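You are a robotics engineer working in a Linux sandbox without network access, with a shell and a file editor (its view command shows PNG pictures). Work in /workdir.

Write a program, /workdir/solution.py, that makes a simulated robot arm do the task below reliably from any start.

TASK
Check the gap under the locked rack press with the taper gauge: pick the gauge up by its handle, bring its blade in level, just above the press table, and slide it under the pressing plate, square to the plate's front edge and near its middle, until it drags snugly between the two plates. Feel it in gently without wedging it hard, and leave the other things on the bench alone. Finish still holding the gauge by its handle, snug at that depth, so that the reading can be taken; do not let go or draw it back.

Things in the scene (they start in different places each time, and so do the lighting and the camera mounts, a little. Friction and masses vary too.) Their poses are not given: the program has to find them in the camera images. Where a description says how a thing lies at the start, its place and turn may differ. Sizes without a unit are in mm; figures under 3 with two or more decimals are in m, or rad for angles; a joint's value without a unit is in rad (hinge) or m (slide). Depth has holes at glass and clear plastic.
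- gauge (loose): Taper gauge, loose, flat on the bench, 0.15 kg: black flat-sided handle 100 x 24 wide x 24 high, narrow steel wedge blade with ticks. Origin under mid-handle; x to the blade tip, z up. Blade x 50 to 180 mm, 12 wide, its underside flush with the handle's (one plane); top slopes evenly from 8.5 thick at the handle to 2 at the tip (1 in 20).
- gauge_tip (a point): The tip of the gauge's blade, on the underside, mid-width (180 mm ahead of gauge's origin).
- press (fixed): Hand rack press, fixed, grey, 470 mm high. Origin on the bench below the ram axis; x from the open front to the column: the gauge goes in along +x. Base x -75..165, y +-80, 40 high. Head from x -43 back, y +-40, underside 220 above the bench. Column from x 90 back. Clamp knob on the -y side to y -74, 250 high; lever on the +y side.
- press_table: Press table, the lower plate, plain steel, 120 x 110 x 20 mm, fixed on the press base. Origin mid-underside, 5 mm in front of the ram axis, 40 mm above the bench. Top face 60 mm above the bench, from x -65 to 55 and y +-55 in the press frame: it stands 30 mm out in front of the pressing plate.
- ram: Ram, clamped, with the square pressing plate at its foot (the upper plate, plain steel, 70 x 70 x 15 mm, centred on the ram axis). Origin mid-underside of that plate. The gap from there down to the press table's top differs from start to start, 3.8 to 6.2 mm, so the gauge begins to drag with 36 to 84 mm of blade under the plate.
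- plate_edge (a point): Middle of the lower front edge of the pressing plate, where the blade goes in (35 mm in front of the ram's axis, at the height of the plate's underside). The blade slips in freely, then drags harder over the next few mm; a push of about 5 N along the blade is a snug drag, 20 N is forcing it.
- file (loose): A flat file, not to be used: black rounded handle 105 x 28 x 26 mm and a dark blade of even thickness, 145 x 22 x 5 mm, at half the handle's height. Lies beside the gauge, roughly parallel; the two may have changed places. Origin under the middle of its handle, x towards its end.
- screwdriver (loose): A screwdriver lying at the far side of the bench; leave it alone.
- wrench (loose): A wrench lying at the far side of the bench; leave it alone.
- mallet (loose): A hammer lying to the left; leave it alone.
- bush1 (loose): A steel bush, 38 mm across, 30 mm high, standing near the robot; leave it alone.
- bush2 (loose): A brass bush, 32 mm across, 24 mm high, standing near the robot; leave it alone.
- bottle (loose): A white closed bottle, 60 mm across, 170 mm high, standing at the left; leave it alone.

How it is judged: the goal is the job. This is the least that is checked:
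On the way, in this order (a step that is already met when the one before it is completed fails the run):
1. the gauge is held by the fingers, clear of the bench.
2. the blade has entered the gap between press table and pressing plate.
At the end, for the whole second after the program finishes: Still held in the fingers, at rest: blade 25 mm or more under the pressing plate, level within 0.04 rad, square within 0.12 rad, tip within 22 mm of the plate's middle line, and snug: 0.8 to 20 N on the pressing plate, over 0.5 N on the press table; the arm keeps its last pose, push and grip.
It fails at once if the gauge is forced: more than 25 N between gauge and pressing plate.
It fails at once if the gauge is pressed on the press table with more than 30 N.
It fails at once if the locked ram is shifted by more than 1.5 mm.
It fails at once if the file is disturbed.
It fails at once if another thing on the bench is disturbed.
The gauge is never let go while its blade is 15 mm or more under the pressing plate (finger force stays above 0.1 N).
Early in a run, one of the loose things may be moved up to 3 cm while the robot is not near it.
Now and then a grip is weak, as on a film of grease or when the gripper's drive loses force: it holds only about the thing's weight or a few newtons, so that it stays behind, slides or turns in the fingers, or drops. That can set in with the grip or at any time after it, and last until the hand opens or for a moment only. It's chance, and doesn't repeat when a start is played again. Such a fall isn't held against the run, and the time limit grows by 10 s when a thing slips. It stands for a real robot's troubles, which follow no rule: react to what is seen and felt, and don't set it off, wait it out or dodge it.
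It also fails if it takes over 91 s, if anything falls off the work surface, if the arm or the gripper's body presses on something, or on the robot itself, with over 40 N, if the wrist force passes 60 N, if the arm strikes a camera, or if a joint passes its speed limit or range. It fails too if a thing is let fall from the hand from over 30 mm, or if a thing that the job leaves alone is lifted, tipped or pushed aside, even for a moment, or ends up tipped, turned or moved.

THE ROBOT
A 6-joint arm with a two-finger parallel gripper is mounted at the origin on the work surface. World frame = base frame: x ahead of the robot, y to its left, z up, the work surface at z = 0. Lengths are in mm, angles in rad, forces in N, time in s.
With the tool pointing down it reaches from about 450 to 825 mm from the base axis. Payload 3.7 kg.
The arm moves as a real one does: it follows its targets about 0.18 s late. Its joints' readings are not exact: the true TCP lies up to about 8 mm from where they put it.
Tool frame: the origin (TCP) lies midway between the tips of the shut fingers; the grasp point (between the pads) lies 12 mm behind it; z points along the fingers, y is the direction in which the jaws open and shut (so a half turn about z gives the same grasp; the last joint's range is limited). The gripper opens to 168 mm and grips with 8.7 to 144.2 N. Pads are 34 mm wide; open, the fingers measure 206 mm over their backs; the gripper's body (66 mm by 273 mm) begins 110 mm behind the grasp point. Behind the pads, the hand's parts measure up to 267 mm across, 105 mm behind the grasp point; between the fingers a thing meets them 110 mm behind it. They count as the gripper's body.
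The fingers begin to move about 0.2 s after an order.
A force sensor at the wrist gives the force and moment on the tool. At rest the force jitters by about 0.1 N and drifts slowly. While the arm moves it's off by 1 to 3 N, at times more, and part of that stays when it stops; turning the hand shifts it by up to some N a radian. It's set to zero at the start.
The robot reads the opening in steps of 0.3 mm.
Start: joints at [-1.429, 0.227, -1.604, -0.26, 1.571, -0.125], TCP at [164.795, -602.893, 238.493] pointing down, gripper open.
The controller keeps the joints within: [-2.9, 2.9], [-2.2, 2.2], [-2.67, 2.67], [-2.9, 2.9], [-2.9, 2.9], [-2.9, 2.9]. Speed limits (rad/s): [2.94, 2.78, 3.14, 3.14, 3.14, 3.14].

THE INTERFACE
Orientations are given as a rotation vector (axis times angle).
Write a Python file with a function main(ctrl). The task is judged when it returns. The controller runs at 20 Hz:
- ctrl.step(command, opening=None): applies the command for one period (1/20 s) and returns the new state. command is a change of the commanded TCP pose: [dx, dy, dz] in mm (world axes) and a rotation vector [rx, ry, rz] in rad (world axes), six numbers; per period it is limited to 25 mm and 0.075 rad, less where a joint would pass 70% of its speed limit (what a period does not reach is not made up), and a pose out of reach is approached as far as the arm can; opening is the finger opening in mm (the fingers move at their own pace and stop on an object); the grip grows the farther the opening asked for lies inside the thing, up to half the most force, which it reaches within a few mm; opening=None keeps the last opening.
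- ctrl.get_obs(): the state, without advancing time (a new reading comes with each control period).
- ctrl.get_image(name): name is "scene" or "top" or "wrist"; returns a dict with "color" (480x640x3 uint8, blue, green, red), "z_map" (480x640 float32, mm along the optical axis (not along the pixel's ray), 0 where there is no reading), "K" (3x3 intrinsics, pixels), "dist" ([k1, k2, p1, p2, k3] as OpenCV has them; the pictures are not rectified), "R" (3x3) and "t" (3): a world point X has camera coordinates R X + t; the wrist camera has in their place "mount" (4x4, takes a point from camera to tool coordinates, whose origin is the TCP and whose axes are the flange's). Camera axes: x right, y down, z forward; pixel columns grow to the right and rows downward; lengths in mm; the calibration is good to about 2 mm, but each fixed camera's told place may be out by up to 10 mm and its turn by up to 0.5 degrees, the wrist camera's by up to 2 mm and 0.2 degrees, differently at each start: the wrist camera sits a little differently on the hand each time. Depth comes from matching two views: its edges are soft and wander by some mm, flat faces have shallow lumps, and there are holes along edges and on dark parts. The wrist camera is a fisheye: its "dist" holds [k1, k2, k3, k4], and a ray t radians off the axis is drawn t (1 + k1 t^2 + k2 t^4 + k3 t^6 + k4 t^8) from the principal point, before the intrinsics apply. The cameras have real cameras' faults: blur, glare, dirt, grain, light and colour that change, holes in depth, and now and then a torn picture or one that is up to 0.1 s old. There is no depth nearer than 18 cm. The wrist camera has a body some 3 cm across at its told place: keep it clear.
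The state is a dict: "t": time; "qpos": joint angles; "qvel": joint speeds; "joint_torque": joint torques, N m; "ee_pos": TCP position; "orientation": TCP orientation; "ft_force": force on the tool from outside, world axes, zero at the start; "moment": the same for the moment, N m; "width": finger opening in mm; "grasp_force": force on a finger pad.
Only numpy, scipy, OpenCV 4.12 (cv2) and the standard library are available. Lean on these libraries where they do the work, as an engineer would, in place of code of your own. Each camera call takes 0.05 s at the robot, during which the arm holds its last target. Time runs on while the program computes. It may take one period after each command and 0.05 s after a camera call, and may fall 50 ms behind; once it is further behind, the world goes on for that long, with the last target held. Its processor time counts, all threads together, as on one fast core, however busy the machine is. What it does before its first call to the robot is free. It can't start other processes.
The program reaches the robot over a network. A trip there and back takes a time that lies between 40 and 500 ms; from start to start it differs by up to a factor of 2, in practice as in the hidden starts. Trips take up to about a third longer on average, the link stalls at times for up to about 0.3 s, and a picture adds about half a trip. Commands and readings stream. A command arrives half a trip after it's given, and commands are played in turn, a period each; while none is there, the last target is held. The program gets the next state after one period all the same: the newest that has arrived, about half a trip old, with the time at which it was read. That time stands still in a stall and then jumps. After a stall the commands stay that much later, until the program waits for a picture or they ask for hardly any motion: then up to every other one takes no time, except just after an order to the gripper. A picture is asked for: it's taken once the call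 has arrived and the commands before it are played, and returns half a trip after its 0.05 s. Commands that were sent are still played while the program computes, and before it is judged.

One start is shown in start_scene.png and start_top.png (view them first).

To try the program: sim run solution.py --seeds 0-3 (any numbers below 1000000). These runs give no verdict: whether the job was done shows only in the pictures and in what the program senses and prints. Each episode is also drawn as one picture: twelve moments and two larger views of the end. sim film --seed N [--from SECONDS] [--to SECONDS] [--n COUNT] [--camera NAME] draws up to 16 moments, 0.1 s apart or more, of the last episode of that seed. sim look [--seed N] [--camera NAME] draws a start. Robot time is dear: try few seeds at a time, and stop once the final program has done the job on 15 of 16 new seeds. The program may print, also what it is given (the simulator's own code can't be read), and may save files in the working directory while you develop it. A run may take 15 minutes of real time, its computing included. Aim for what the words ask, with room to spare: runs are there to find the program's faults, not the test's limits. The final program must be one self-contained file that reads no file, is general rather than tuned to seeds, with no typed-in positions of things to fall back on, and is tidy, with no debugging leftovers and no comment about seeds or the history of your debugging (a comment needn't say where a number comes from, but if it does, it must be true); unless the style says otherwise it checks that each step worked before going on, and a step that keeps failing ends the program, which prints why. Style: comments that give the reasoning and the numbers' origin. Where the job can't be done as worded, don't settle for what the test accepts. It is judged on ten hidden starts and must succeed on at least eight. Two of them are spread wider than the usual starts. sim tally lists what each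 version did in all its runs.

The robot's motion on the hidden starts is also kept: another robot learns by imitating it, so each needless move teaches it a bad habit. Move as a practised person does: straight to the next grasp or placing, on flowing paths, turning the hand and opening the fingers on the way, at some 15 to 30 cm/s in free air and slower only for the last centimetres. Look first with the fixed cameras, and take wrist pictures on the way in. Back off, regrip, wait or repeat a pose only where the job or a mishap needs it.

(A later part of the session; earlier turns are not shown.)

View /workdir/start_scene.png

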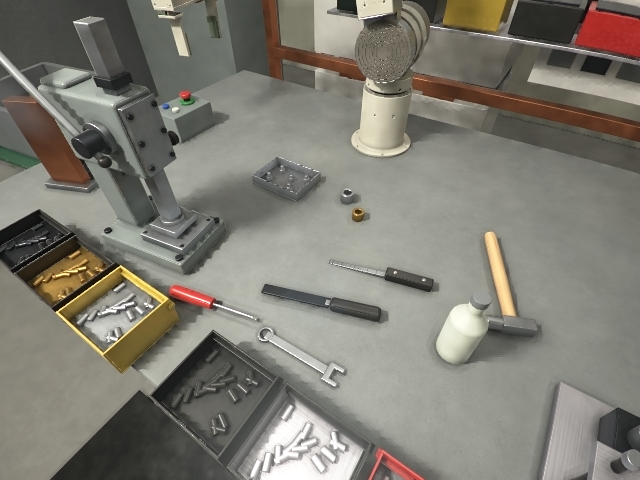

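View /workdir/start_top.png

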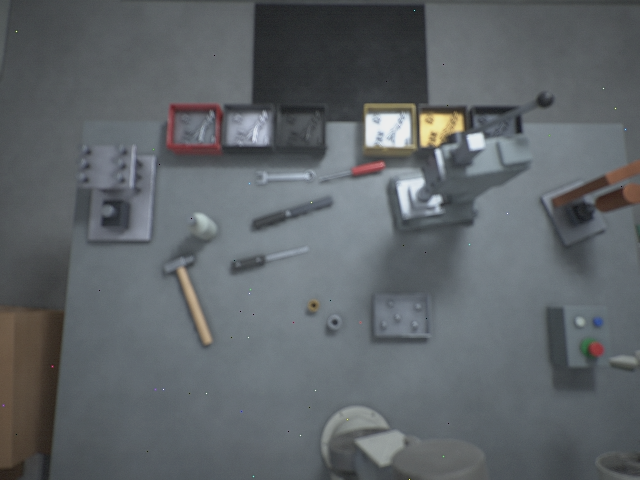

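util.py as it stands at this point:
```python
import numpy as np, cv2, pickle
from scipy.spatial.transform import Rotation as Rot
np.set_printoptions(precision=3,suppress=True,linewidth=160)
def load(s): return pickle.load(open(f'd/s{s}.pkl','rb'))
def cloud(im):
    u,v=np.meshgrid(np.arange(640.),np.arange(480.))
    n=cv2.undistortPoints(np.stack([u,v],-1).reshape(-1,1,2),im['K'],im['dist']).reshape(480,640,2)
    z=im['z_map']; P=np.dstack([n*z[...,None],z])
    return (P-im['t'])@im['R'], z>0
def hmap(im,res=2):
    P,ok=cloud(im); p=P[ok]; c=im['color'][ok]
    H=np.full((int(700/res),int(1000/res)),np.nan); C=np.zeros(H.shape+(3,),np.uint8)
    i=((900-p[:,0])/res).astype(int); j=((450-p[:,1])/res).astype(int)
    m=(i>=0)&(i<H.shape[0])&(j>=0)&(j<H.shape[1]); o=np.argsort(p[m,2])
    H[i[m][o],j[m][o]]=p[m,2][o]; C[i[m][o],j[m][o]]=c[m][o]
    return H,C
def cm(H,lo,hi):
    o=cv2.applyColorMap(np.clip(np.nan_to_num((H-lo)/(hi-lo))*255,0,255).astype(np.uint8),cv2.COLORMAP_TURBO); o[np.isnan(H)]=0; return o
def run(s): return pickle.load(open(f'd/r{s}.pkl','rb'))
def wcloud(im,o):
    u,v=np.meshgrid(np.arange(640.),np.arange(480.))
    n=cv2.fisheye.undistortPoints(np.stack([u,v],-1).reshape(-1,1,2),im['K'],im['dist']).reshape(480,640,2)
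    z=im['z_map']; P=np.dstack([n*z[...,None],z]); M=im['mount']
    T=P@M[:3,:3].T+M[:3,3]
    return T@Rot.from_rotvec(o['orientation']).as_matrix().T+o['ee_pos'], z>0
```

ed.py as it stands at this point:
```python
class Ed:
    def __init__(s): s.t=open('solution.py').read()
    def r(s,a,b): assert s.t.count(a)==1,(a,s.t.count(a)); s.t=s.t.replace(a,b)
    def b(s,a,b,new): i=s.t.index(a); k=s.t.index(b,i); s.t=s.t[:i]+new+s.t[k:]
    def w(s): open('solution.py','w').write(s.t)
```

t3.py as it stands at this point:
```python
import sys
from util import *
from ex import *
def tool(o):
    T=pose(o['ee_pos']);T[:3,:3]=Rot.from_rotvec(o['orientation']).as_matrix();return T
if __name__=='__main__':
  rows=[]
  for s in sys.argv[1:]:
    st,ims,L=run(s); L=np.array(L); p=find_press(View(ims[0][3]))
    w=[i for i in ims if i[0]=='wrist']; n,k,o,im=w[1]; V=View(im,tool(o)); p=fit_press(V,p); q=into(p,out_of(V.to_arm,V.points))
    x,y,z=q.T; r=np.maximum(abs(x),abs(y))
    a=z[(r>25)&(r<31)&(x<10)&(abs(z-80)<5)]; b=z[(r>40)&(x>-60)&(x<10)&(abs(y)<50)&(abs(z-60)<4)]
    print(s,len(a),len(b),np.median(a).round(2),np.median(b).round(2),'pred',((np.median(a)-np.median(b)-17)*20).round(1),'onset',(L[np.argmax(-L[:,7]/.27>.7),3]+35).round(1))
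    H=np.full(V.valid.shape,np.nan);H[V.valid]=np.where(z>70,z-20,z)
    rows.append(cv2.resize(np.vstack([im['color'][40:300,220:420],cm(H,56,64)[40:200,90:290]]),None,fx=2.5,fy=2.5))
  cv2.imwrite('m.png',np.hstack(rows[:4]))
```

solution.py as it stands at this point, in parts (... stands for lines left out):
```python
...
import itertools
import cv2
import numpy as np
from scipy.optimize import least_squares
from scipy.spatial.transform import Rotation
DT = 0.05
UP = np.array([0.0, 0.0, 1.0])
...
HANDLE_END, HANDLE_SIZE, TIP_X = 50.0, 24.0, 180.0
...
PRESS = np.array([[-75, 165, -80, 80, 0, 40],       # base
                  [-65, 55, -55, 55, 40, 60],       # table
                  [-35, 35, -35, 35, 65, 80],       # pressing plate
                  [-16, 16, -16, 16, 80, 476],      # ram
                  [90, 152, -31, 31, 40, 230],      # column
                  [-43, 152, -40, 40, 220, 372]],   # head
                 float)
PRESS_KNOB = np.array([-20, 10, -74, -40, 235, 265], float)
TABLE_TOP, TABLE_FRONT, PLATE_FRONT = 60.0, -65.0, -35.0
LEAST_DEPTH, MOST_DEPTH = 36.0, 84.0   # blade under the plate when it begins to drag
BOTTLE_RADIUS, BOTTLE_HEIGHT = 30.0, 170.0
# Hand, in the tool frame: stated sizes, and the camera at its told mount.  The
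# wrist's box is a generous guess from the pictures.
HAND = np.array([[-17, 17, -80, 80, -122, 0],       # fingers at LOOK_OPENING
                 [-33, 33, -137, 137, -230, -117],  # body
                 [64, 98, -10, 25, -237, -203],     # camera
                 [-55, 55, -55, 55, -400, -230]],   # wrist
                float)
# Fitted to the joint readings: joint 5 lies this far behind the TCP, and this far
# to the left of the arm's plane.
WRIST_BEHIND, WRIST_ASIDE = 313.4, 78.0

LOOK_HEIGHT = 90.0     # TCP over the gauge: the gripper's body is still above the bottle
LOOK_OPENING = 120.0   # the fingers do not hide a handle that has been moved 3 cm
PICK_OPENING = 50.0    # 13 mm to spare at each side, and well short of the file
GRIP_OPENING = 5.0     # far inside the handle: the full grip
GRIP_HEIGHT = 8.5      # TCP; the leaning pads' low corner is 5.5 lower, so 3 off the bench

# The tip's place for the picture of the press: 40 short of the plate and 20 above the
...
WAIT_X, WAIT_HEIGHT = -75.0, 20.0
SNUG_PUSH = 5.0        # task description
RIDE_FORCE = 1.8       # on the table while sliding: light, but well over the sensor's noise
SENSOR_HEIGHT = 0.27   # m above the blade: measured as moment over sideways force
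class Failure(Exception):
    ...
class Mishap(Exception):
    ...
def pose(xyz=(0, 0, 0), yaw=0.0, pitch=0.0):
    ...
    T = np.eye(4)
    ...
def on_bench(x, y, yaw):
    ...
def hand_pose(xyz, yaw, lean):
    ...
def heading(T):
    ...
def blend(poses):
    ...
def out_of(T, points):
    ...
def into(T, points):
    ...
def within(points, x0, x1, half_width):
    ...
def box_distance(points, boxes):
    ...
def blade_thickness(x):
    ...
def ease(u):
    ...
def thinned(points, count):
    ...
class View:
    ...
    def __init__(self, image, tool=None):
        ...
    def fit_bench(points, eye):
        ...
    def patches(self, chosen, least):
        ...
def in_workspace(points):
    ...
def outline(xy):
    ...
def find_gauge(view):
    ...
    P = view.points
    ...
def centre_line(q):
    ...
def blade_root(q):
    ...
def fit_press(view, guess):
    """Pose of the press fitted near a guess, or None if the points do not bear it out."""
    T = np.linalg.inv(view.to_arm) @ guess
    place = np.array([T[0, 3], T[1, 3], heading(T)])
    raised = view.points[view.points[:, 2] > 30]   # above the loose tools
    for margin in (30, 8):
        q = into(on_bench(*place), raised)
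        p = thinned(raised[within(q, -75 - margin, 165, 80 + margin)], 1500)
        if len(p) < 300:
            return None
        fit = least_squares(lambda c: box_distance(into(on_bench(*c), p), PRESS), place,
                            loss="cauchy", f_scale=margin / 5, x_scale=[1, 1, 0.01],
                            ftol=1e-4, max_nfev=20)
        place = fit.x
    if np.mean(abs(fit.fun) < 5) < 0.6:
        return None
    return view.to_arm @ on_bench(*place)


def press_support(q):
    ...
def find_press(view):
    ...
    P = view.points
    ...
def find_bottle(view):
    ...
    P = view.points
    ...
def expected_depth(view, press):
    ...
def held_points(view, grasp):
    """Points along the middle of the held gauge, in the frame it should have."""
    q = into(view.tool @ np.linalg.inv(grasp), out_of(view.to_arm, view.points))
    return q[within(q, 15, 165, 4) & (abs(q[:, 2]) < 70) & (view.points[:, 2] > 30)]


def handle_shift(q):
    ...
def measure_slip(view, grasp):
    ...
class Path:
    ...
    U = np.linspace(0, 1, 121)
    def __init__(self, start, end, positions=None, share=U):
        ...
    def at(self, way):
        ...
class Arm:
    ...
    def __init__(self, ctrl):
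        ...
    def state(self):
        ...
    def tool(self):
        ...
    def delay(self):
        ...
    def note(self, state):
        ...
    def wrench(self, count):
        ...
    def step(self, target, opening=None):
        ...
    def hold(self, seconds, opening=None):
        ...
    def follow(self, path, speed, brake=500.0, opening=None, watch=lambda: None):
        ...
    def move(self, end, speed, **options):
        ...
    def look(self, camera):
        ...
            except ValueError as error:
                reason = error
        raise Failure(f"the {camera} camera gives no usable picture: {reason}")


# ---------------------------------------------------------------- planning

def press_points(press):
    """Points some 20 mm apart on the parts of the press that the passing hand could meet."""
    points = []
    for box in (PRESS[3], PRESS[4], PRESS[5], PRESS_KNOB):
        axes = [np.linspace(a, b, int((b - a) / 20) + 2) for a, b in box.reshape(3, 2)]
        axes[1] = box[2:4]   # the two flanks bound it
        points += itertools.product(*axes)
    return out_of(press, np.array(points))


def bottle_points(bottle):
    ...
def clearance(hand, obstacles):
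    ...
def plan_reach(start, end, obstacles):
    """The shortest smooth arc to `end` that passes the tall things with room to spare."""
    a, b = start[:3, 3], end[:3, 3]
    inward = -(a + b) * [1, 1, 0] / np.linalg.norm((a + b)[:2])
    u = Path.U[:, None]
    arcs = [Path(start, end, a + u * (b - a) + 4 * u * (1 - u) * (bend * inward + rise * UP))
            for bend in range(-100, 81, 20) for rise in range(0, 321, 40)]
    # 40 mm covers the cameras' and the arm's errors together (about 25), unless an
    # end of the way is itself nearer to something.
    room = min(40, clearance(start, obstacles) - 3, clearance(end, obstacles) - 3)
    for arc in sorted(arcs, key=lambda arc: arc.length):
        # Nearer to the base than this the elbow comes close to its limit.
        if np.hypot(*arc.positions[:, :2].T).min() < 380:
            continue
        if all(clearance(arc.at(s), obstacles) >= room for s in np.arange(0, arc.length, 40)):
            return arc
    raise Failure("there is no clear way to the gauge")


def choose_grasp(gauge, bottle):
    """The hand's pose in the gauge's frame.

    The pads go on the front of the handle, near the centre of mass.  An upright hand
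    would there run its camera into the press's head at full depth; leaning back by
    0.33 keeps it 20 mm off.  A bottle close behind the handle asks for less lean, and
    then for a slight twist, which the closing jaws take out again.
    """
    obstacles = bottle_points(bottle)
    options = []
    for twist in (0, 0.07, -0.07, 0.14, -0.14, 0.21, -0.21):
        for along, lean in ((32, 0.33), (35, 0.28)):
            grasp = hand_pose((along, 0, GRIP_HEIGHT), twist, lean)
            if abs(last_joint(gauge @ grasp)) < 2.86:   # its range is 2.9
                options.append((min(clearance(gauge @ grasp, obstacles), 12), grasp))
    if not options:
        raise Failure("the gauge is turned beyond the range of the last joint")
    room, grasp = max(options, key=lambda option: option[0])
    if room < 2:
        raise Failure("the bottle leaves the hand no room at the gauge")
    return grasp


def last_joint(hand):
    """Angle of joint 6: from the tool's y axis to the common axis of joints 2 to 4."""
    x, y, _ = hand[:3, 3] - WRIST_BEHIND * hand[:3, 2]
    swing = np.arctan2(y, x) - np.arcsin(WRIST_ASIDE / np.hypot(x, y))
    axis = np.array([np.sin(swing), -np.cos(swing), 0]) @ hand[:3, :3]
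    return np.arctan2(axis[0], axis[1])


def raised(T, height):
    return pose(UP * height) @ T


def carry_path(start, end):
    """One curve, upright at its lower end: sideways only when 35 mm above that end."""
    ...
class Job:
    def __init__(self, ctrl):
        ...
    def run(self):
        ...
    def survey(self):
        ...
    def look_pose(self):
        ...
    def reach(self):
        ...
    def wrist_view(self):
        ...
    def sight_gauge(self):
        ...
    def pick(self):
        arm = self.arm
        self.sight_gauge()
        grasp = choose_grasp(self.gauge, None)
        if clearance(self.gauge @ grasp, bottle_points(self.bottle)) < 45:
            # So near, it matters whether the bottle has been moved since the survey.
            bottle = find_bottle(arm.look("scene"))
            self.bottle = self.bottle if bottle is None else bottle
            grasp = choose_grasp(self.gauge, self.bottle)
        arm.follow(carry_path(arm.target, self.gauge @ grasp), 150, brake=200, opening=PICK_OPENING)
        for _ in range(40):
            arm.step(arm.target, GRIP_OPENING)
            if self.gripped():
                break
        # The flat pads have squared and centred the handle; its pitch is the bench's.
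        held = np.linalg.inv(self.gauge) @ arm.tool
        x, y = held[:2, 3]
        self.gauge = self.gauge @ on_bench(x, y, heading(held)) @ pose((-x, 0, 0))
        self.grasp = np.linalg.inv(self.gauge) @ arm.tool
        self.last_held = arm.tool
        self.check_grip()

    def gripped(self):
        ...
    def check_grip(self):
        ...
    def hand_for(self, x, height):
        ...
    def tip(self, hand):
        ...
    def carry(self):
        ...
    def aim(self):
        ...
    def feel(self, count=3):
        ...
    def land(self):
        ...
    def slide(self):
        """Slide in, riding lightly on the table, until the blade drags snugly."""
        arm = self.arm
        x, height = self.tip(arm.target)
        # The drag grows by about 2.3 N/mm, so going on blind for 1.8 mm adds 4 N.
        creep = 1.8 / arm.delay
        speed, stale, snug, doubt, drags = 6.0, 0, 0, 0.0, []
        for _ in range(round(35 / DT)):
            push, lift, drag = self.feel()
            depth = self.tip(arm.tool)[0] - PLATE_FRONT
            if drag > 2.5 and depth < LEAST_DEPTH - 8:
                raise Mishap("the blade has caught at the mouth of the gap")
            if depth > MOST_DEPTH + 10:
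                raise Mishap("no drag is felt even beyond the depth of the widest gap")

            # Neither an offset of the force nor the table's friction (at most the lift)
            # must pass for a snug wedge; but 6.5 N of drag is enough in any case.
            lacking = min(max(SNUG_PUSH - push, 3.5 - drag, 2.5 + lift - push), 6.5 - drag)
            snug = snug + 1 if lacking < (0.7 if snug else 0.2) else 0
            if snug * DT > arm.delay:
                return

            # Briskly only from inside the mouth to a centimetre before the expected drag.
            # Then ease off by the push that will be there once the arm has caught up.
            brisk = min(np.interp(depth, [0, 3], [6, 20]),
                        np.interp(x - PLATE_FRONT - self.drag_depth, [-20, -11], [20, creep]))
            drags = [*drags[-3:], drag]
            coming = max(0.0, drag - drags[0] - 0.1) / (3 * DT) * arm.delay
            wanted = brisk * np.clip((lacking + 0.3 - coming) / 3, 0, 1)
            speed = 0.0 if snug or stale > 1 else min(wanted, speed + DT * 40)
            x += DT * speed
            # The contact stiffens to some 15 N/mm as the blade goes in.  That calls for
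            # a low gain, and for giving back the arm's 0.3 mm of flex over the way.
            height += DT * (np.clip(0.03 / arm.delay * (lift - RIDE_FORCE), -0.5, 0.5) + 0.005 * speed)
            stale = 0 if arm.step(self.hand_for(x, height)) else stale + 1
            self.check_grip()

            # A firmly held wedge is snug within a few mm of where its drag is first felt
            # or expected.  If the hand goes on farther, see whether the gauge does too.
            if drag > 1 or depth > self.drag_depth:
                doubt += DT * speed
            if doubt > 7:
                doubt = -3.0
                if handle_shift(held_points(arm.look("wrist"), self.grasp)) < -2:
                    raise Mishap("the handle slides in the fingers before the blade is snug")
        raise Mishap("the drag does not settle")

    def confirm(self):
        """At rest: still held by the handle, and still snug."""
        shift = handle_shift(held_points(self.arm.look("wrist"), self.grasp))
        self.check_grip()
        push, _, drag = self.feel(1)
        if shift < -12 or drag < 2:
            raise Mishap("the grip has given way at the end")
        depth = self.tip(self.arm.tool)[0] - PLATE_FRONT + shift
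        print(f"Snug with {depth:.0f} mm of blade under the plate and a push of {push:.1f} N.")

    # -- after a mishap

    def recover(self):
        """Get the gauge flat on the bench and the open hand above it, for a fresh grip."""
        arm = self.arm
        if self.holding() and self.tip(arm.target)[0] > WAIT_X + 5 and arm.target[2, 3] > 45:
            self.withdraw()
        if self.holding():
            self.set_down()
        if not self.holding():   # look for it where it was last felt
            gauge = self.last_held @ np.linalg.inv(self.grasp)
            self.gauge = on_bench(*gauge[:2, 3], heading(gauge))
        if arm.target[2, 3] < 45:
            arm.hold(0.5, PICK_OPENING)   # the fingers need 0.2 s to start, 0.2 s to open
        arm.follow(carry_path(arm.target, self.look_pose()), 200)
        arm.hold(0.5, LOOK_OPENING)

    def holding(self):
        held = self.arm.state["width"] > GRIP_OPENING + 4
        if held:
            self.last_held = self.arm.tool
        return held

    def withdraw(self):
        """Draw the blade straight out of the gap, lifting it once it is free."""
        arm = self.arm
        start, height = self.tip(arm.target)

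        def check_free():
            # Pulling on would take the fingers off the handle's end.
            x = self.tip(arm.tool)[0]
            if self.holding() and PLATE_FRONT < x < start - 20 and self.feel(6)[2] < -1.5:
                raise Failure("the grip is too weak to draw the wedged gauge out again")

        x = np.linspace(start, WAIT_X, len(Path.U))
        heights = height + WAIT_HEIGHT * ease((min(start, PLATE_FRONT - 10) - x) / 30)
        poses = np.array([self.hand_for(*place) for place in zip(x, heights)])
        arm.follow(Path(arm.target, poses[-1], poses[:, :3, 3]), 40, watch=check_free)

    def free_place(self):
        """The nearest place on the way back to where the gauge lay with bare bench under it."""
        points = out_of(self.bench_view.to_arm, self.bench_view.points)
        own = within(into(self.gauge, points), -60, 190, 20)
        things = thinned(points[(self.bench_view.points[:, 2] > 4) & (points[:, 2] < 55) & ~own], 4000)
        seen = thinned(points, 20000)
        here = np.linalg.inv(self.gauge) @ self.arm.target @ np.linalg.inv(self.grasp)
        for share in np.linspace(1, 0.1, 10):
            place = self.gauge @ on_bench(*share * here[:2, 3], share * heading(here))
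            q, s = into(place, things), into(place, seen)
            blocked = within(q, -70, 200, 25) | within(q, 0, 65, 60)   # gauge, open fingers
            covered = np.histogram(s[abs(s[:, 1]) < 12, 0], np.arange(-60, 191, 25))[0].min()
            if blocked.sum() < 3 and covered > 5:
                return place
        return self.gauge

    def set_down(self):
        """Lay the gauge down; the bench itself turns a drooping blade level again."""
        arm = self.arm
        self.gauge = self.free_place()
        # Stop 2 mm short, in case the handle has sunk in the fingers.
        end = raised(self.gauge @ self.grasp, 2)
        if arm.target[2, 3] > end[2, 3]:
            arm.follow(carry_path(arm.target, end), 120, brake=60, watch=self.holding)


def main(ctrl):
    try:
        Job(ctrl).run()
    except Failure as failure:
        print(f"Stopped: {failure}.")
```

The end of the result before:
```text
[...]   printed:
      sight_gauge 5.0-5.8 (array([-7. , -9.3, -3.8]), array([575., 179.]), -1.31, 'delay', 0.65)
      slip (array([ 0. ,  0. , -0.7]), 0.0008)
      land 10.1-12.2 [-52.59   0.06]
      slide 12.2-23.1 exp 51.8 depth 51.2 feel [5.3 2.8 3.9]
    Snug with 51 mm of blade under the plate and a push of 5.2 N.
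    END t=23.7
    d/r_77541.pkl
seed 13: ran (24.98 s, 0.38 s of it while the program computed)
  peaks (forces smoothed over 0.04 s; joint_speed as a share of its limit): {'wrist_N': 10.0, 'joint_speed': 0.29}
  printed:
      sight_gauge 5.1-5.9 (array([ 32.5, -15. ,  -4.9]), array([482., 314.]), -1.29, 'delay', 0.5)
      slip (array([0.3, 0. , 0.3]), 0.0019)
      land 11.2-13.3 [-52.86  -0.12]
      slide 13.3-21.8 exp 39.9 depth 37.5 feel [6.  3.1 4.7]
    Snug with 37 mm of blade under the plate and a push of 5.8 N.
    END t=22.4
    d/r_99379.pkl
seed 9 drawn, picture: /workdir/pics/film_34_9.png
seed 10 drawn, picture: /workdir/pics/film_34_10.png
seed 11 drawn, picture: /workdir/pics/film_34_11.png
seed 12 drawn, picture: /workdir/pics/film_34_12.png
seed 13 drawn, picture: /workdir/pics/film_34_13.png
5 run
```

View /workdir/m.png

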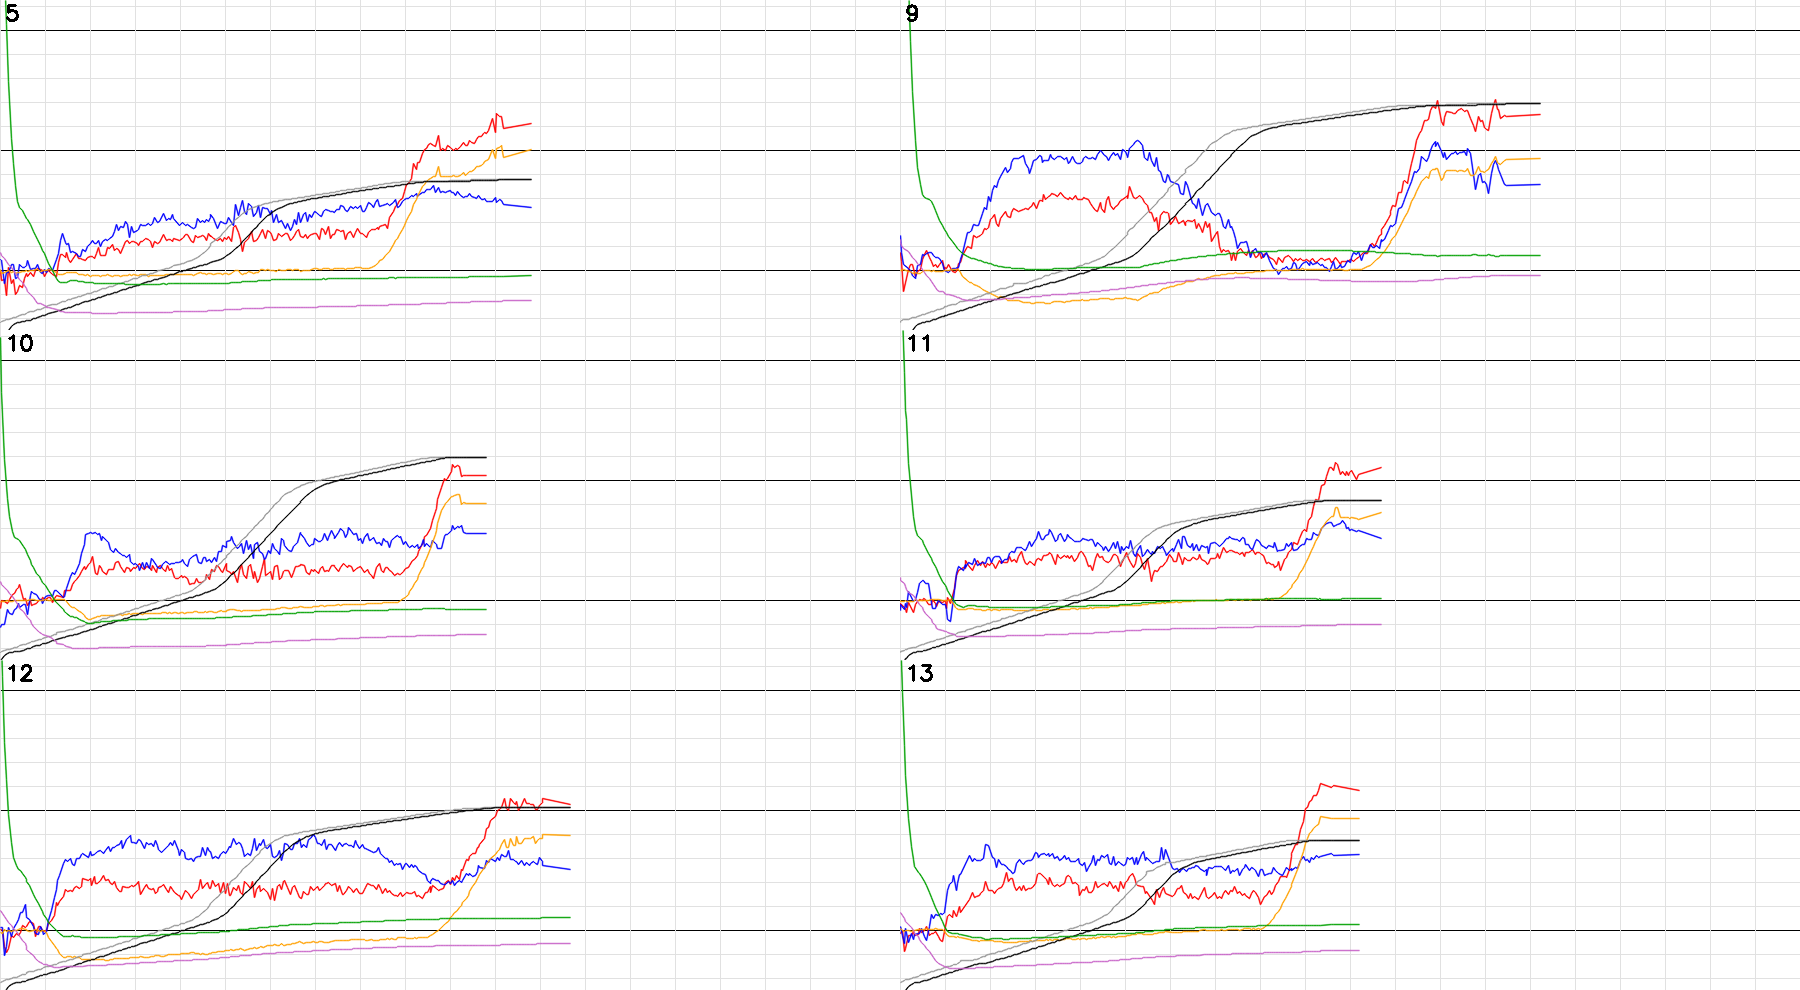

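```bash
cd /workdir; python3 - <<'E'
from util import *
for s in (9,11,13,4):
    st=run(s)[0]; k=next(i for i,x in enumerate(st) if x[2]['grasp_force']>0); print(s, 'order',next(i for i,x in enumerate(st) if x[1]==5.0))
    for i in list(range(k-6,k+5))+list(range(k+5,k+20,2)):
        o=st[i][2];print(i,st[i][1],round(o['t'],2),o['ee_pos'].round(1),o['ft_force'].round(1),o['moment'].round(2),round(o['width'],1),round(o['grasp_force'],1))
E
```

View /workdir/pics/film_34_13.png

```text
9 order 107
118 5.0 8.25 [696.  152.1   2.6] [-0.4 -0.3 -0.4] [ 0.87 -0.12  0.  ] 50.0 0.0
119 5.0 8.3 [696.1 152.1   2.4] [-0.4 -0.2 -0.6] [ 0.87 -0.11  0.  ] 50.0 0.0
120 5.0 8.32 [696.1 152.1   2.4] [-0.8 -0.4 -0.5] [ 0.86 -0.11  0.01] 50.0 0.0
121 5.0 8.38 [696.2 152.1   2.4] [-0.6 -0.3 -0.4] [ 0.85 -0.11  0.01] 49.4 0.0
122 5.0 8.47 [696.3 152.1   2.3] [-0.5 -0.2 -0.4] [ 0.86 -0.12  0.01] 39.3 0.0
123 5.0 8.52 [696.2 152.1   2.2] [-0.7 -0.2 -0.2] [ 0.86 -0.12  0.01] 31.9 0.0
124 5.0 8.57 [696.1 152.1   2.1] [-1.4 -0.2 -0.6] [ 0.84  0.01 -0.04] 24.3 0.2
125 5.0 8.62 [696.2 152.1   2.1] [-3.9  0.3  4.9] [ 0.45  0.83 -0.31] 23.6 72.1
126 None 8.67 [696.2 152.1   2.1] [-4.   0.1  4.8] [ 0.46  0.83 -0.3 ] 23.6 72.1
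127 None 8.72 [696.2 152.1   2.1] [-4.   0.2  4.9] [ 0.45  0.83 -0.3 ] 23.6 72.1
128 None 8.77 [696.1 152.1   2.1] [-1.1 -0.3  1.7] [ 0.62 -0.05 -0.  ] 23.6 54.0
129 None 8.82 [696.2 152.1   2. ] [-1.5  0.7  2.3] [ 0.83  0.14 -0.06] 23.9 28.5
131 None 8.9 [696.2 152.1   1.9] [-0.7  0.5  2.2] [ 0.79 -0.01 -0.01] 23.9 26.2
133 None 9.01 [696.2 152.1   1.8] [-0.4  0.5  1.9] [ 0.78 -0.12  0.03] 23.9 26.2
135 None 9.1 [696.2 152.1   1.8] [-0.3  0.6  2. ] [ 0.77 -0.15  0.03] 23.9 26.2
137 None 9.2 [696.2 152.1   1.8] [-0.1  0.5  2. ] [ 0.78 -0.18  0.05] 23.9 26.2
139 None 9.3 [695.9 152.    1.8] [ 0.3  0.2 -1.2] [ 0.99 -0.29  0.05] 23.9 26.2
141 None 9.42 [694.1 151.6   4.9] [-0.9 -0.2 -3.1] [ 0.99 -0.12 -0.01] 23.9 26.2
143 None 9.51 [694.6 151.7  11.8] [-0.7 -1.  -2.1] [ 0.95 -0.11 -0.02] 23.9 26.2
11 order 104
112 5.0 7.43 [457.3 238.8   4.5] [-0.1 -0.2  0.1] [ 0.78  0.42 -0.  ] 50.0 0.0
113 5.0 7.46 [457.4 238.8   4.4] [-0.  -0.4  0.2] [ 0.78  0.42 -0.01] 50.0 0.0
114 5.0 7.51 [457.6 238.8   4.4] [-0.1 -0.1  0.5] [0.78 0.41 0.  ] 50.0 0.0
115 5.0 7.59 [457.8 238.7   4.5] [ 0.1 -0.2  0.4] [0.77 0.41 0.  ] 45.7 0.0
116 5.0 7.64 [457.8 238.6   4.4] [ 0.1 -0.4  0.4] [0.77 0.41 0.  ] 39.3 0.0
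117 5.0 7.7 [457.8 238.5   4.3] [ 0.1 -0.3  0.5] [ 0.77  0.41 -0.  ] 30.7 0.0
118 5.0 7.74 [457.7 238.5   4.2] [-0.2 -0.4  0.7] [ 0.7   0.52 -0.04] 24.3 0.3
119 5.0 7.79 [457.7 238.5   4.2] [-7.  -1.9 10.5] [-0.45  1.92 -0.64] 23.6 72.1
120 None 7.83 [457.7 238.5   4.2] [-6.5 -1.7 10.2] [-0.38  1.8  -0.59] 23.6 72.1
121 None 7.89 [457.7 238.5   4.2] [-6.5 -1.7  9.9] [-0.37  1.79 -0.59] 23.6 72.1
122 None 7.92 [457.7 238.5   4.2] [-6.5 -1.7 10.3] [-0.36  1.79 -0.58] 23.6 72.1
123 None 7.95 [457.7 238.5   4.2] [-6.4 -1.8  9.9] [-0.37  1.79 -0.59] 23.6 72.1
125 None 8.09 [457.7 238.5   4.2] [-6.5 -1.9 10. ] [-0.37  1.79 -0.59] 23.6 72.1
127 None 8.19 [457.7 238.5   4.2] [-6.7 -1.7 10. ] [-0.36  1.8  -0.59] 23.6 72.1
129 None 8.29 [457.7 238.5   4.2] [-1.5 -0.7  3. ] [ 0.46  0.74 -0.16] 23.6 72.1
131 None 8.38 [456.7 238.    4.5] [-0.5 -0.6 -2.5] [ 0.92  0.47 -0.01] 23.6 72.1
133 None 8.49 [455.5 237.2  11. ] [ 0.7 -0.2 -3.2] [0.94 0.47 0.  ] 23.6 72.1
135 None 8.58 [455.  236.9  22.8] [-0.5 -0.3 -3.3] [ 0.91  0.5  -0.01] 23.6 72.1
137 None 8.69 [456.6 236.9  43.4] [-1.3  1.5 -1.2] [ 1.    0.65 -0.03] 23.6 72.1
13 order 113
121 5.0 8.23 [491.4 281.9   5.8] [ 0.4  0.4 -0.3] [ 0.86  0.26 -0.01] 50.0 0.0
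122 5.0 8.28 [491.5 282.    5.5] [ 0.2  0.6 -0.2] [ 0.86  0.26 -0.01] 50.0 0.0
123 5.0 8.32 [491.5 282.1   5.3] [0.5 0.7 0. ] [ 0.85  0.26 -0.02] 50.0 0.0
124 5.0 8.38 [491.6 282.3   5.3] [ 0.7  0.7 -0. ] [ 0.86  0.25 -0.02] 47.6 0.0
125 5.0 8.43 [491.6 282.4   5.3] [0.7 0.6 0.3] [ 0.85  0.25 -0.02] 40.2 0.0
126 5.0 8.48 [491.6 282.5   5.3] [ 0.7  0.6 -0. ] [ 0.85  0.25 -0.03] 33.2 0.0
127 5.0 8.53 [491.5 282.6   5.2] [0.1 0.2 1.7] [ 0.61  0.65 -0.15] 25.5 1.4
128 5.0 8.58 [491.5 282.6   5.1] [-3.5 -2.1  8.4] [-0.55  1.22 -0.52] 23.6 72.1
129 None 8.63 [491.5 282.6   5.1] [-3.7 -2.3  8.7] [-0.6   1.27 -0.54] 23.6 72.1
130 None 8.67 [491.5 282.6   5.1] [-3.6 -2.4  8.6] [-0.6   1.27 -0.54] 23.6 72.1
131 None 8.72 [491.5 282.6   5.1] [-3.7 -2.3  8.6] [-0.61  1.27 -0.54] 23.6 72.1
132 None 8.77 [491.5 282.6   5.1] [-3.6 -2.4  8.7] [-0.61  1.27 -0.54] 23.6 72.1
134 None 8.88 [491.5 282.6   5.1] [-3.8 -2.2  8.6] [-0.61  1.27 -0.54] 23.6 72.1
136 None 8.97 [491.5 282.6   5.1] [-3.6 -2.3  8.6] [-0.61  1.27 -0.54] 23.6 72.1
138 None 9.07 [491.5 282.6   5.2] [ 1.8  0.9 -0.2] [0.94 0.09 0.03] 23.6 72.1
140 None 9.18 [490.3 282.    5.9] [ 0.3  0.5 -2.5] [ 1.    0.29 -0.02] 23.6 72.1
142 None 9.28 [488.9 281.1  11.6] [-0.2 -0.  -3.8] [ 1.01  0.34 -0.03] 23.6 72.1
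144 None 9.38 [489.2 281.3  26.9] [-0.6  0.7 -2.6] [ 1.    0.29 -0.01] 23.6 72.1
146 None 9.47 [490.7 281.8  44.9] [-1.   1.4 -1.4] [ 1.05  0.48 -0.07] 23.6 72.1
4 order 110
117 5.0 7.53 [577.7 182.5   1.9] [ 0.1  0.4 -0.3] [ 0.88  0.01 -0.  ] 50.0 0.0
118 5.0 7.58 [577.8 182.5   1.9] [ 0.2  0.4 -0.1] [0.88 0.01 0.  ] 50.0 0.0
119 5.0 7.63 [577.9 182.5   1.9] [ 0.1  0.4 -0.4] [0.88 0.02 0.  ] 48.8 0.0
120 5.0 7.68 [577.9 182.5   1.9] [ 0.3  0.3 -0.4] [0.87 0.02 0.  ] 43.6 0.0
121 5.0 7.72 [577.9 182.5   1.8] [ 0.2  0.5 -0.3] [ 0.88  0.02 -0.  ] 38.1 0.0
122 5.0 7.78 [577.8 182.5   1.7] [ 0.2  0.2 -0.5] [ 0.88  0.01 -0.  ] 30.7 0.0
123 5.0 7.83 [577.8 182.5   1.5] [-0.2 -0.   2.6] [0.56 0.26 0.01] 23.6 72.0
124 None 7.88 [577.8 182.5   1.5] [-3.2 -0.5  6.1] [ 0.06  1.01 -0.26] 23.6 72.0
125 None 7.9 [577.8 182.5   1.5] [-3.1 -0.4  6.1] [ 0.08  1.02 -0.26] 23.6 72.0
126 None 7.98 [577.8 182.5   1.5] [-3.1 -0.3  6.2] [ 0.07  1.02 -0.27] 23.6 72.0
127 None 8.03 [577.8 182.5   1.5] [-3.2 -0.4  6.2] [ 0.06  1.02 -0.27] 23.6 72.0
128 None 8.07 [577.8 182.5   1.5] [-3.3 -0.5  6.1] [ 0.06  1.02 -0.27] 23.6 72.0
130 None 8.18 [577.8 182.5   1.5] [-3.2 -0.4  6.1] [ 0.07  1.02 -0.27] 23.6 72.0
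132 None 8.27 [577.8 182.5   1.5] [-2.3 -0.2  4.4] [ 0.22  0.74 -0.17] 23.6 72.0
134 None 8.38 [576.2 182.1   2.6] [ 0.   0.4 -3.9] [ 1.1   0.01 -0.  ] 23.6 72.0
136 None 8.47 [574.9 181.6   8.7] [-0.7  0.4 -4.2] [ 1.11  0.07 -0.02] 23.6 72.0
138 None 8.57 [575.3 181.8  22. ] [-0.8  0.3 -4. ] [ 1.09  0.01 -0.  ] 23.6 72.0
140 None 8.68 [576.6 182.   43.4] [ 0.3  1.3 -2.3] [ 1.2   0.06 -0.01] 23.6 72.0
142 None 8.78 [579.8 176.7  65.4] [-0.   3.3  0.5] [ 1.23  0.11 -0.02] 23.6 72.0
```

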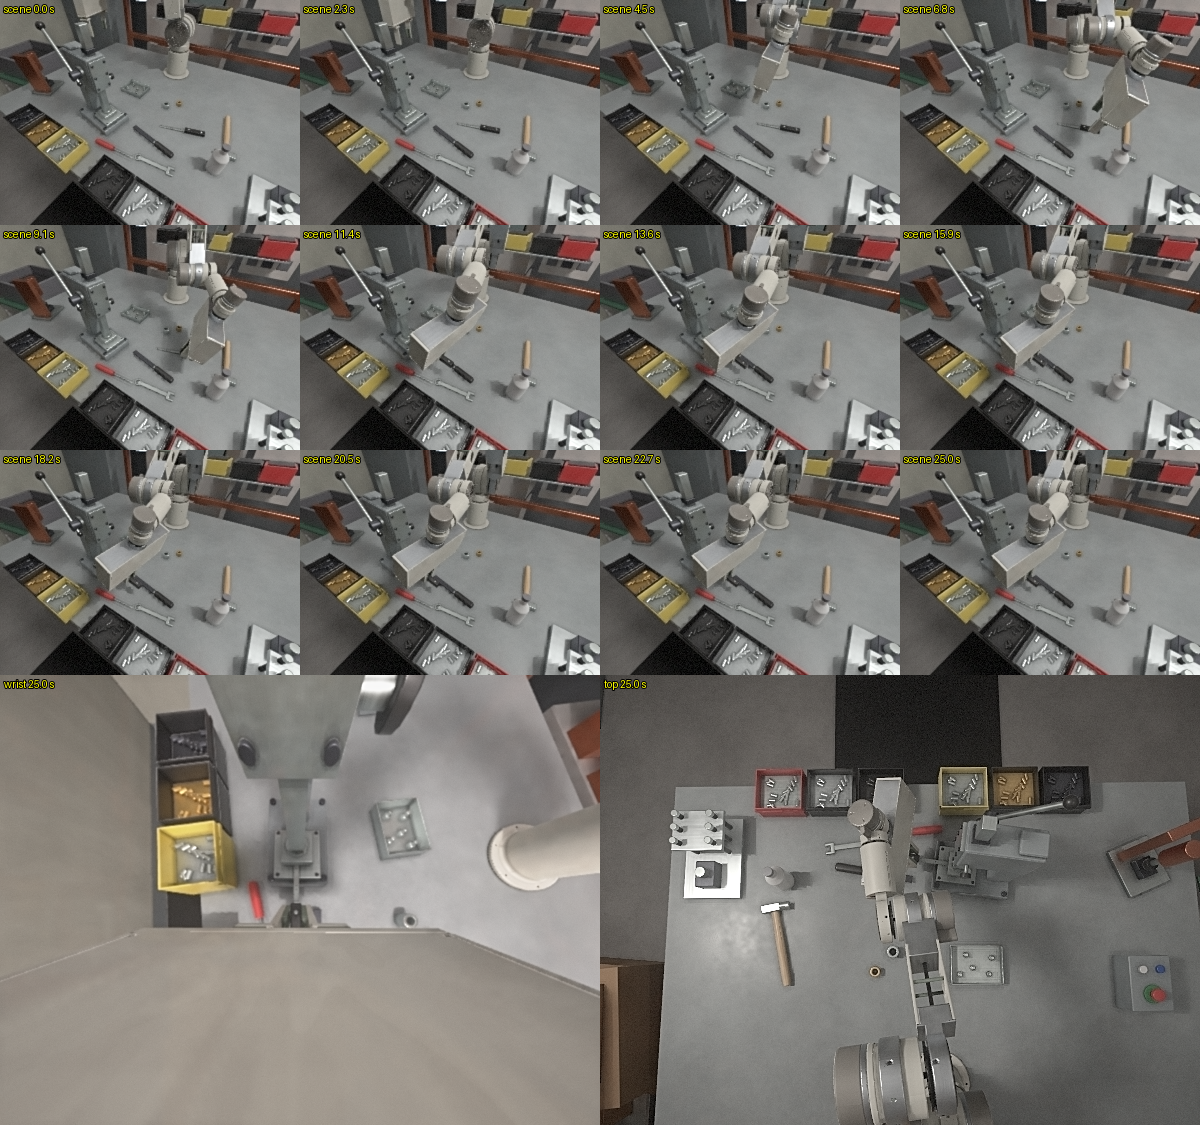

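```bash
cd /workdir; python3 - <<'E'
from ed import Ed
e=Ed()
e.b("# Fitted to the joint readings","LOOK_HEIGHT =",'''# The arm's lengths, fitted to its joint and TCP readings.
SHOULDER_HEIGHT, UPPER_ARM, FOREARM = 309.6, 334.6, 325.7
WRIST_LINK, WRIST_ASIDE, TOOL_LENGTH = 230.2, 78.0, 313.4

''')
e.b("def last_joint(hand)","def raised(",'''def pick_opening(view, gauge):
    """The usual opening, or less if a neighbour lies where a 19 mm thick finger would land."""
    q = into(gauge, out_of(view.to_arm, view.points))
    beside = within(q, 5, 60, 60) & (abs(q[:, 1]) > 20) & (q[:, 2] > 4) & (q[:, 2] < 45)
    if beside.sum() < 20:
        return PICK_OPENING
    free = np.percentile(abs(q[beside, 1]), 5)
    return float(np.clip(2 * (free - 19 - 5), HANDLE_SIZE + 8, PICK_OPENING))


''')
e.r("def press_points(",'''def within_range(hand):
    """Whether the elbow (limit 2.67) and the last joint (2.9) can take this pose.

    These are the only two joints that come near their limits over this bench.
    """
    wrist = hand[:3, 3] - TOOL_LENGTH * hand[:3, 2]
    swing = np.arctan2(wrist[1], wrist[0]) - np.arcsin(WRIST_ASIDE / np.hypot(*wrist[:2]))
    axis = np.array([np.sin(swing), -np.cos(swing), 0])   # common to joints 2 to 4
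    link = np.cross(axis, hand[:3, 2])
    span = wrist + WRIST_ASIDE * axis - WRIST_LINK * link / np.linalg.norm(link) - SHOULDER_HEIGHT * UP
    cos_elbow = (span @ span - UPPER_ARM ** 2 - FOREARM ** 2) / (2 * UPPER_ARM * FOREARM)
    last_joint = np.arctan2(axis @ hand[:3, 0], axis @ hand[:3, 1])
    return np.cos(2.62) < cos_elbow < 1 and abs(last_joint) < 2.86


def press_points(''')
e.r("            if abs(last_joint(gauge @ grasp)) < 2.86:   # its range is 2.9\n","            if within_range(gauge @ grasp):\n")
e.r("the gauge is turned beyond the range of the last joint","the gauge lies beyond the range of the joints")
e.b("        # Nearer to the base than this","    raise Failure(\"there is no clear",'''        # The body's end, 137 from the TCP, stays over 200 from the robot's own column.
        if np.hypot(*arc.positions[:, :2].T).min() < 350:
            continue
        hands = map(arc.at, np.arange(0, arc.length, 30))
        if all(clearance(hand, obstacles) >= room and within_range(hand) for hand in hands):
            return arc
''')
e.r("range(0, 321, 40)","range(0, 361, 40)")
e.r("""        arm.follow(carry_path(arm.target, self.gauge @ grasp), 150, brake=200, opening=PICK_OPENING)
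""","""        # At this pace the fingers have narrowed before they are down among the tools.
        arm.follow(carry_path(arm.target, self.gauge @ grasp), 140, brake=160,
                   opening=pick_opening(self.bench_view, self.gauge))
""")
e.r("""            stale = 0 if arm.step(self.hand_for(x, height)) else stale + 1
            self.check_grip()
""","""            stale = 0 if arm.step(self.hand_for(x, height)) else stale + 1
            # Once the wedge has taken hold, a weakened grip is judged by whether it slides.
            most_drag = max(most_drag, drag)
            if most_drag < 1.5 or not self.holding():
                self.check_grip()
""")
e.r("        speed, stale, snug, doubt, drags = 6.0, 0, 0, 0.0, []\n","""        speed, drags, most_drag = 6.0, [], 0.0
        stale = snug = 0   # periods in a row without a new reading, and with a snug one
        doubt = 0.0        # mm gone on since the drag was first felt or expected
""")
e.r("""            # A firmly held wedge is snug within a few mm of where its drag is first felt
            # or expected.  If the hand goes on farther, see whether the gauge does too.
""","""            # A firmly held wedge is snug within a few mm.  If the hand goes on
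            # farther, see whether the gauge goes with it.
""")
e.r("""                    raise Mishap("the handle slides in""","""                    if most_drag > 3.5:   # it was snug before it slid, and a wedge stays put
                        return
                    raise Mishap("the handle slides in""")
e.b("    def confirm(self)","    def holding(self)",'''    def confirm(self):
        """At rest: see that the pads are still on the handle, and report."""
        shift = handle_shift(held_points(self.arm.look("wrist"), self.grasp))
        if not self.holding() or shift < -20:   # the pads' middle is 22 from the handle's end
            raise Mishap("the fingers are no longer on the handle")
        push, _, drag = self.feel(1)
        depth = self.tip(self.arm.tool)[0] - PLATE_FRONT + shift
        if drag < 2:
            print("The grip has eased since the blade went snug; holding it where it is wedged.")
        print(f"Snug with {depth:.0f} mm of blade under the plate and a push of {push:.1f} N.")

    # -- after a mishap

    def recover(self):
        """Get the gauge flat on the bench and the open hand above it, for a fresh grip."""
        arm = self.arm
        if self.tare is not None:   # the blade has come in over the table
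            self.withdraw()
            self.tare = None
        if self.holding():
            self.set_down()
        if self.holding():
            arm.hold(0.4, HANDLE_SIZE + 8)   # the fingers take 0.2 s to start
        else:   # look for it where it was last felt
            gauge = self.last_held @ np.linalg.inv(self.grasp)
            self.gauge = on_bench(*gauge[:2, 3], heading(gauge))
        arm.follow(carry_path(arm.target, self.look_pose()), 200)
        arm.hold(0.5, LOOK_OPENING)

''')
e.b("    def withdraw(self)","    def free_place",'''    def withdraw(self):
        """Draw the blade straight out, until its tip is 25 mm clear of the press's base."""
        arm = self.arm
        start, height = self.tip(arm.target)

        def check_free():
            # Pulling on would take the fingers off the handle's end.
            x = self.tip(arm.tool)[0]
            if self.holding() and PLATE_FRONT < x < start - 15 and self.feel(6)[2] < -1.5:
                raise Mishap("the gauge stays wedged")

        x = np.linspace(start, PRESS[0, 0] - 25, len(Path.U))
        # Rise at half the taper, so that the blade rubs on neither plate.
        heights = height + np.minimum((start - x) / 40, 1.0) + 3 * ease((PLATE_FRONT - 10 - x) / 30)
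        poses = np.array([self.hand_for(*place) for place in zip(x, heights - heights[0] + height)])
        try:
            arm.follow(Path(arm.target, poses[-1], poses[:, :3, 3]), 35, watch=check_free)
        except Mishap as mishap:
            arm.move(self.hand_for(self.tip(arm.target)[0] + 2, height), 5)   # end the pull
            raise Failure("the grip is too weak to push the wedged gauge in or draw it out") from mishap

''')
e.b("    def set_down(self)","def main(",'''    def set_down(self):
        """Lay the gauge down; the bench itself turns a drooping blade level again."""
        arm = self.arm
        # The handle may have sunk in the fingers, at most by the 15 mm that they overlap it.
        slip = measure_slip(self.wrist_view(), self.grasp)
        if not self.holding():
            return
        under_pads = np.array([self.grasp[0, 3], 0, 0])
        sunk = 15 if slip is None else np.clip(-out_of(slip, under_pads)[2], 0, 15)
        self.gauge = self.free_place()
        rest = self.gauge @ self.grasp
        if arm.target[2, 3] > rest[2, 3] + sunk + 2:
            arm.follow(carry_path(arm.target, raised(rest, sunk + 2)), 120, brake=80, watch=self.holding)
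        # The rest by feel; the sensor reads -1.5 N with the gauge hanging.
        while arm.target[2, 3] > rest[2, 3] and arm.wrench(3)[0, 2] < 4:
            arm.step(raised(arm.target, -DT * 1.5 / arm.delay))


''')
e.r("(view.points[:, 2] > 30)]\n\n\ndef handle_shift","(view.points[:, 2] > 10)]\n\n\ndef handle_shift")
e.r("    raised = view.points[view.points[:, 2] > 30]   # above the loose tools","    high = view.points[view.points[:, 2] > 30]   # above the loose tools")
e.r("into(on_bench(*place), raised)","into(on_bench(*place), high)"); e.r("thinned(raised[within","thinned(high[within")
e.w()
E
cat > t6.py <<'E'
from util import *
import solution as S
from solution import *
from t3 import tool
import time,collections,inspect
src=inspect.getsource(within_range).replace("return np.cos(2.62) < cos_elbow < 1 and abs(last_joint) < 2.86","return np.arccos(cos_elbow),last_joint").replace('within_range','jj'); exec(src)
st=run(13)[0]
for i in (0,50,130,300): print(jj(tool(st[i][2])),st[i][2]['qpos'][[2,5]])
print('elbow so far',[round(min(x[2]['qpos'][2] for x in run(s)[0]),2).item() for s in range(1,14)])
start=tool(st[0][2]); rng=np.random.default_rng(1); C=collections.Counter(); R=[]
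for i in range(250):
    u=lambda c,h:c+h*rng.uniform(-1,1)
    p=on_bench(u(600,95),u(-165,115),u(-1.57,.42)); g=on_bench(u(570,150),u(280,140),u(-1.57,.7)); b=np.array([u(600,80),u(500,70)])
    if box_distance(into(g,np.r_[b,5][None]),np.array([[-50,180,-12,12,0,24.]]))[0]<55: continue
    try:
        gr=choose_grasp(g,b); t=time.process_time(); a=plan_reach(start,raised(g@choose_grasp(g,None),81),np.vstack([press_points(p),bottle_points(b)]))
        R.append((a.length/np.linalg.norm(a.positions[0]-a.positions[-1]),a.positions[:,2].max(),time.process_time()-t,max(jj(a.at(s))[0] for s in np.arange(0,a.length,30)),clearance(g@gr,press_points(p)))); C['twist %.2f'%abs(heading(gr))]+=1
    except Failure as f: C[str(f)]+=1
print(C,np.percentile(R,[0,50,90,100],axis=0))
E
OMP_NUM_THREADS=1 python3 t6.py
```

```text
(np.float64(1.605010350024565), np.float64(-0.12509764976474644)) [-1.605 -0.125]
(np.float64(2.5610210975891397), np.float64(0.8594145707741724)) [-2.561  0.859]
(np.float64(1.9511527067697376), np.float64(1.8619194579218814)) [-1.951  1.862]
(np.float64(1.4399776667773365), np.float64(1.885106708337887)) [-1.44   1.885]
elbow so far [-2.52, -1.93, -2.28, -2.11, -2.27, -2.51, -2.51, -2.22, -2.47, -2.55, -2.67, -2.57, -2.56]
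Counter({'twist 0.00': 220, 'there is no clear way to the gauge': 11, 'twist 0.21': 7, 'the bottle leaves the hand no room at the gauge': 5, 'twist 0.07': 1}) [[  1.001 237.58    0.013   1.613 130.561]
 [  1.012 237.8     0.032   2.467 345.379]
 [  1.158 409.246   0.187   2.596 465.633]
 [  1.36  527.344   0.372   2.619 559.884]]
```

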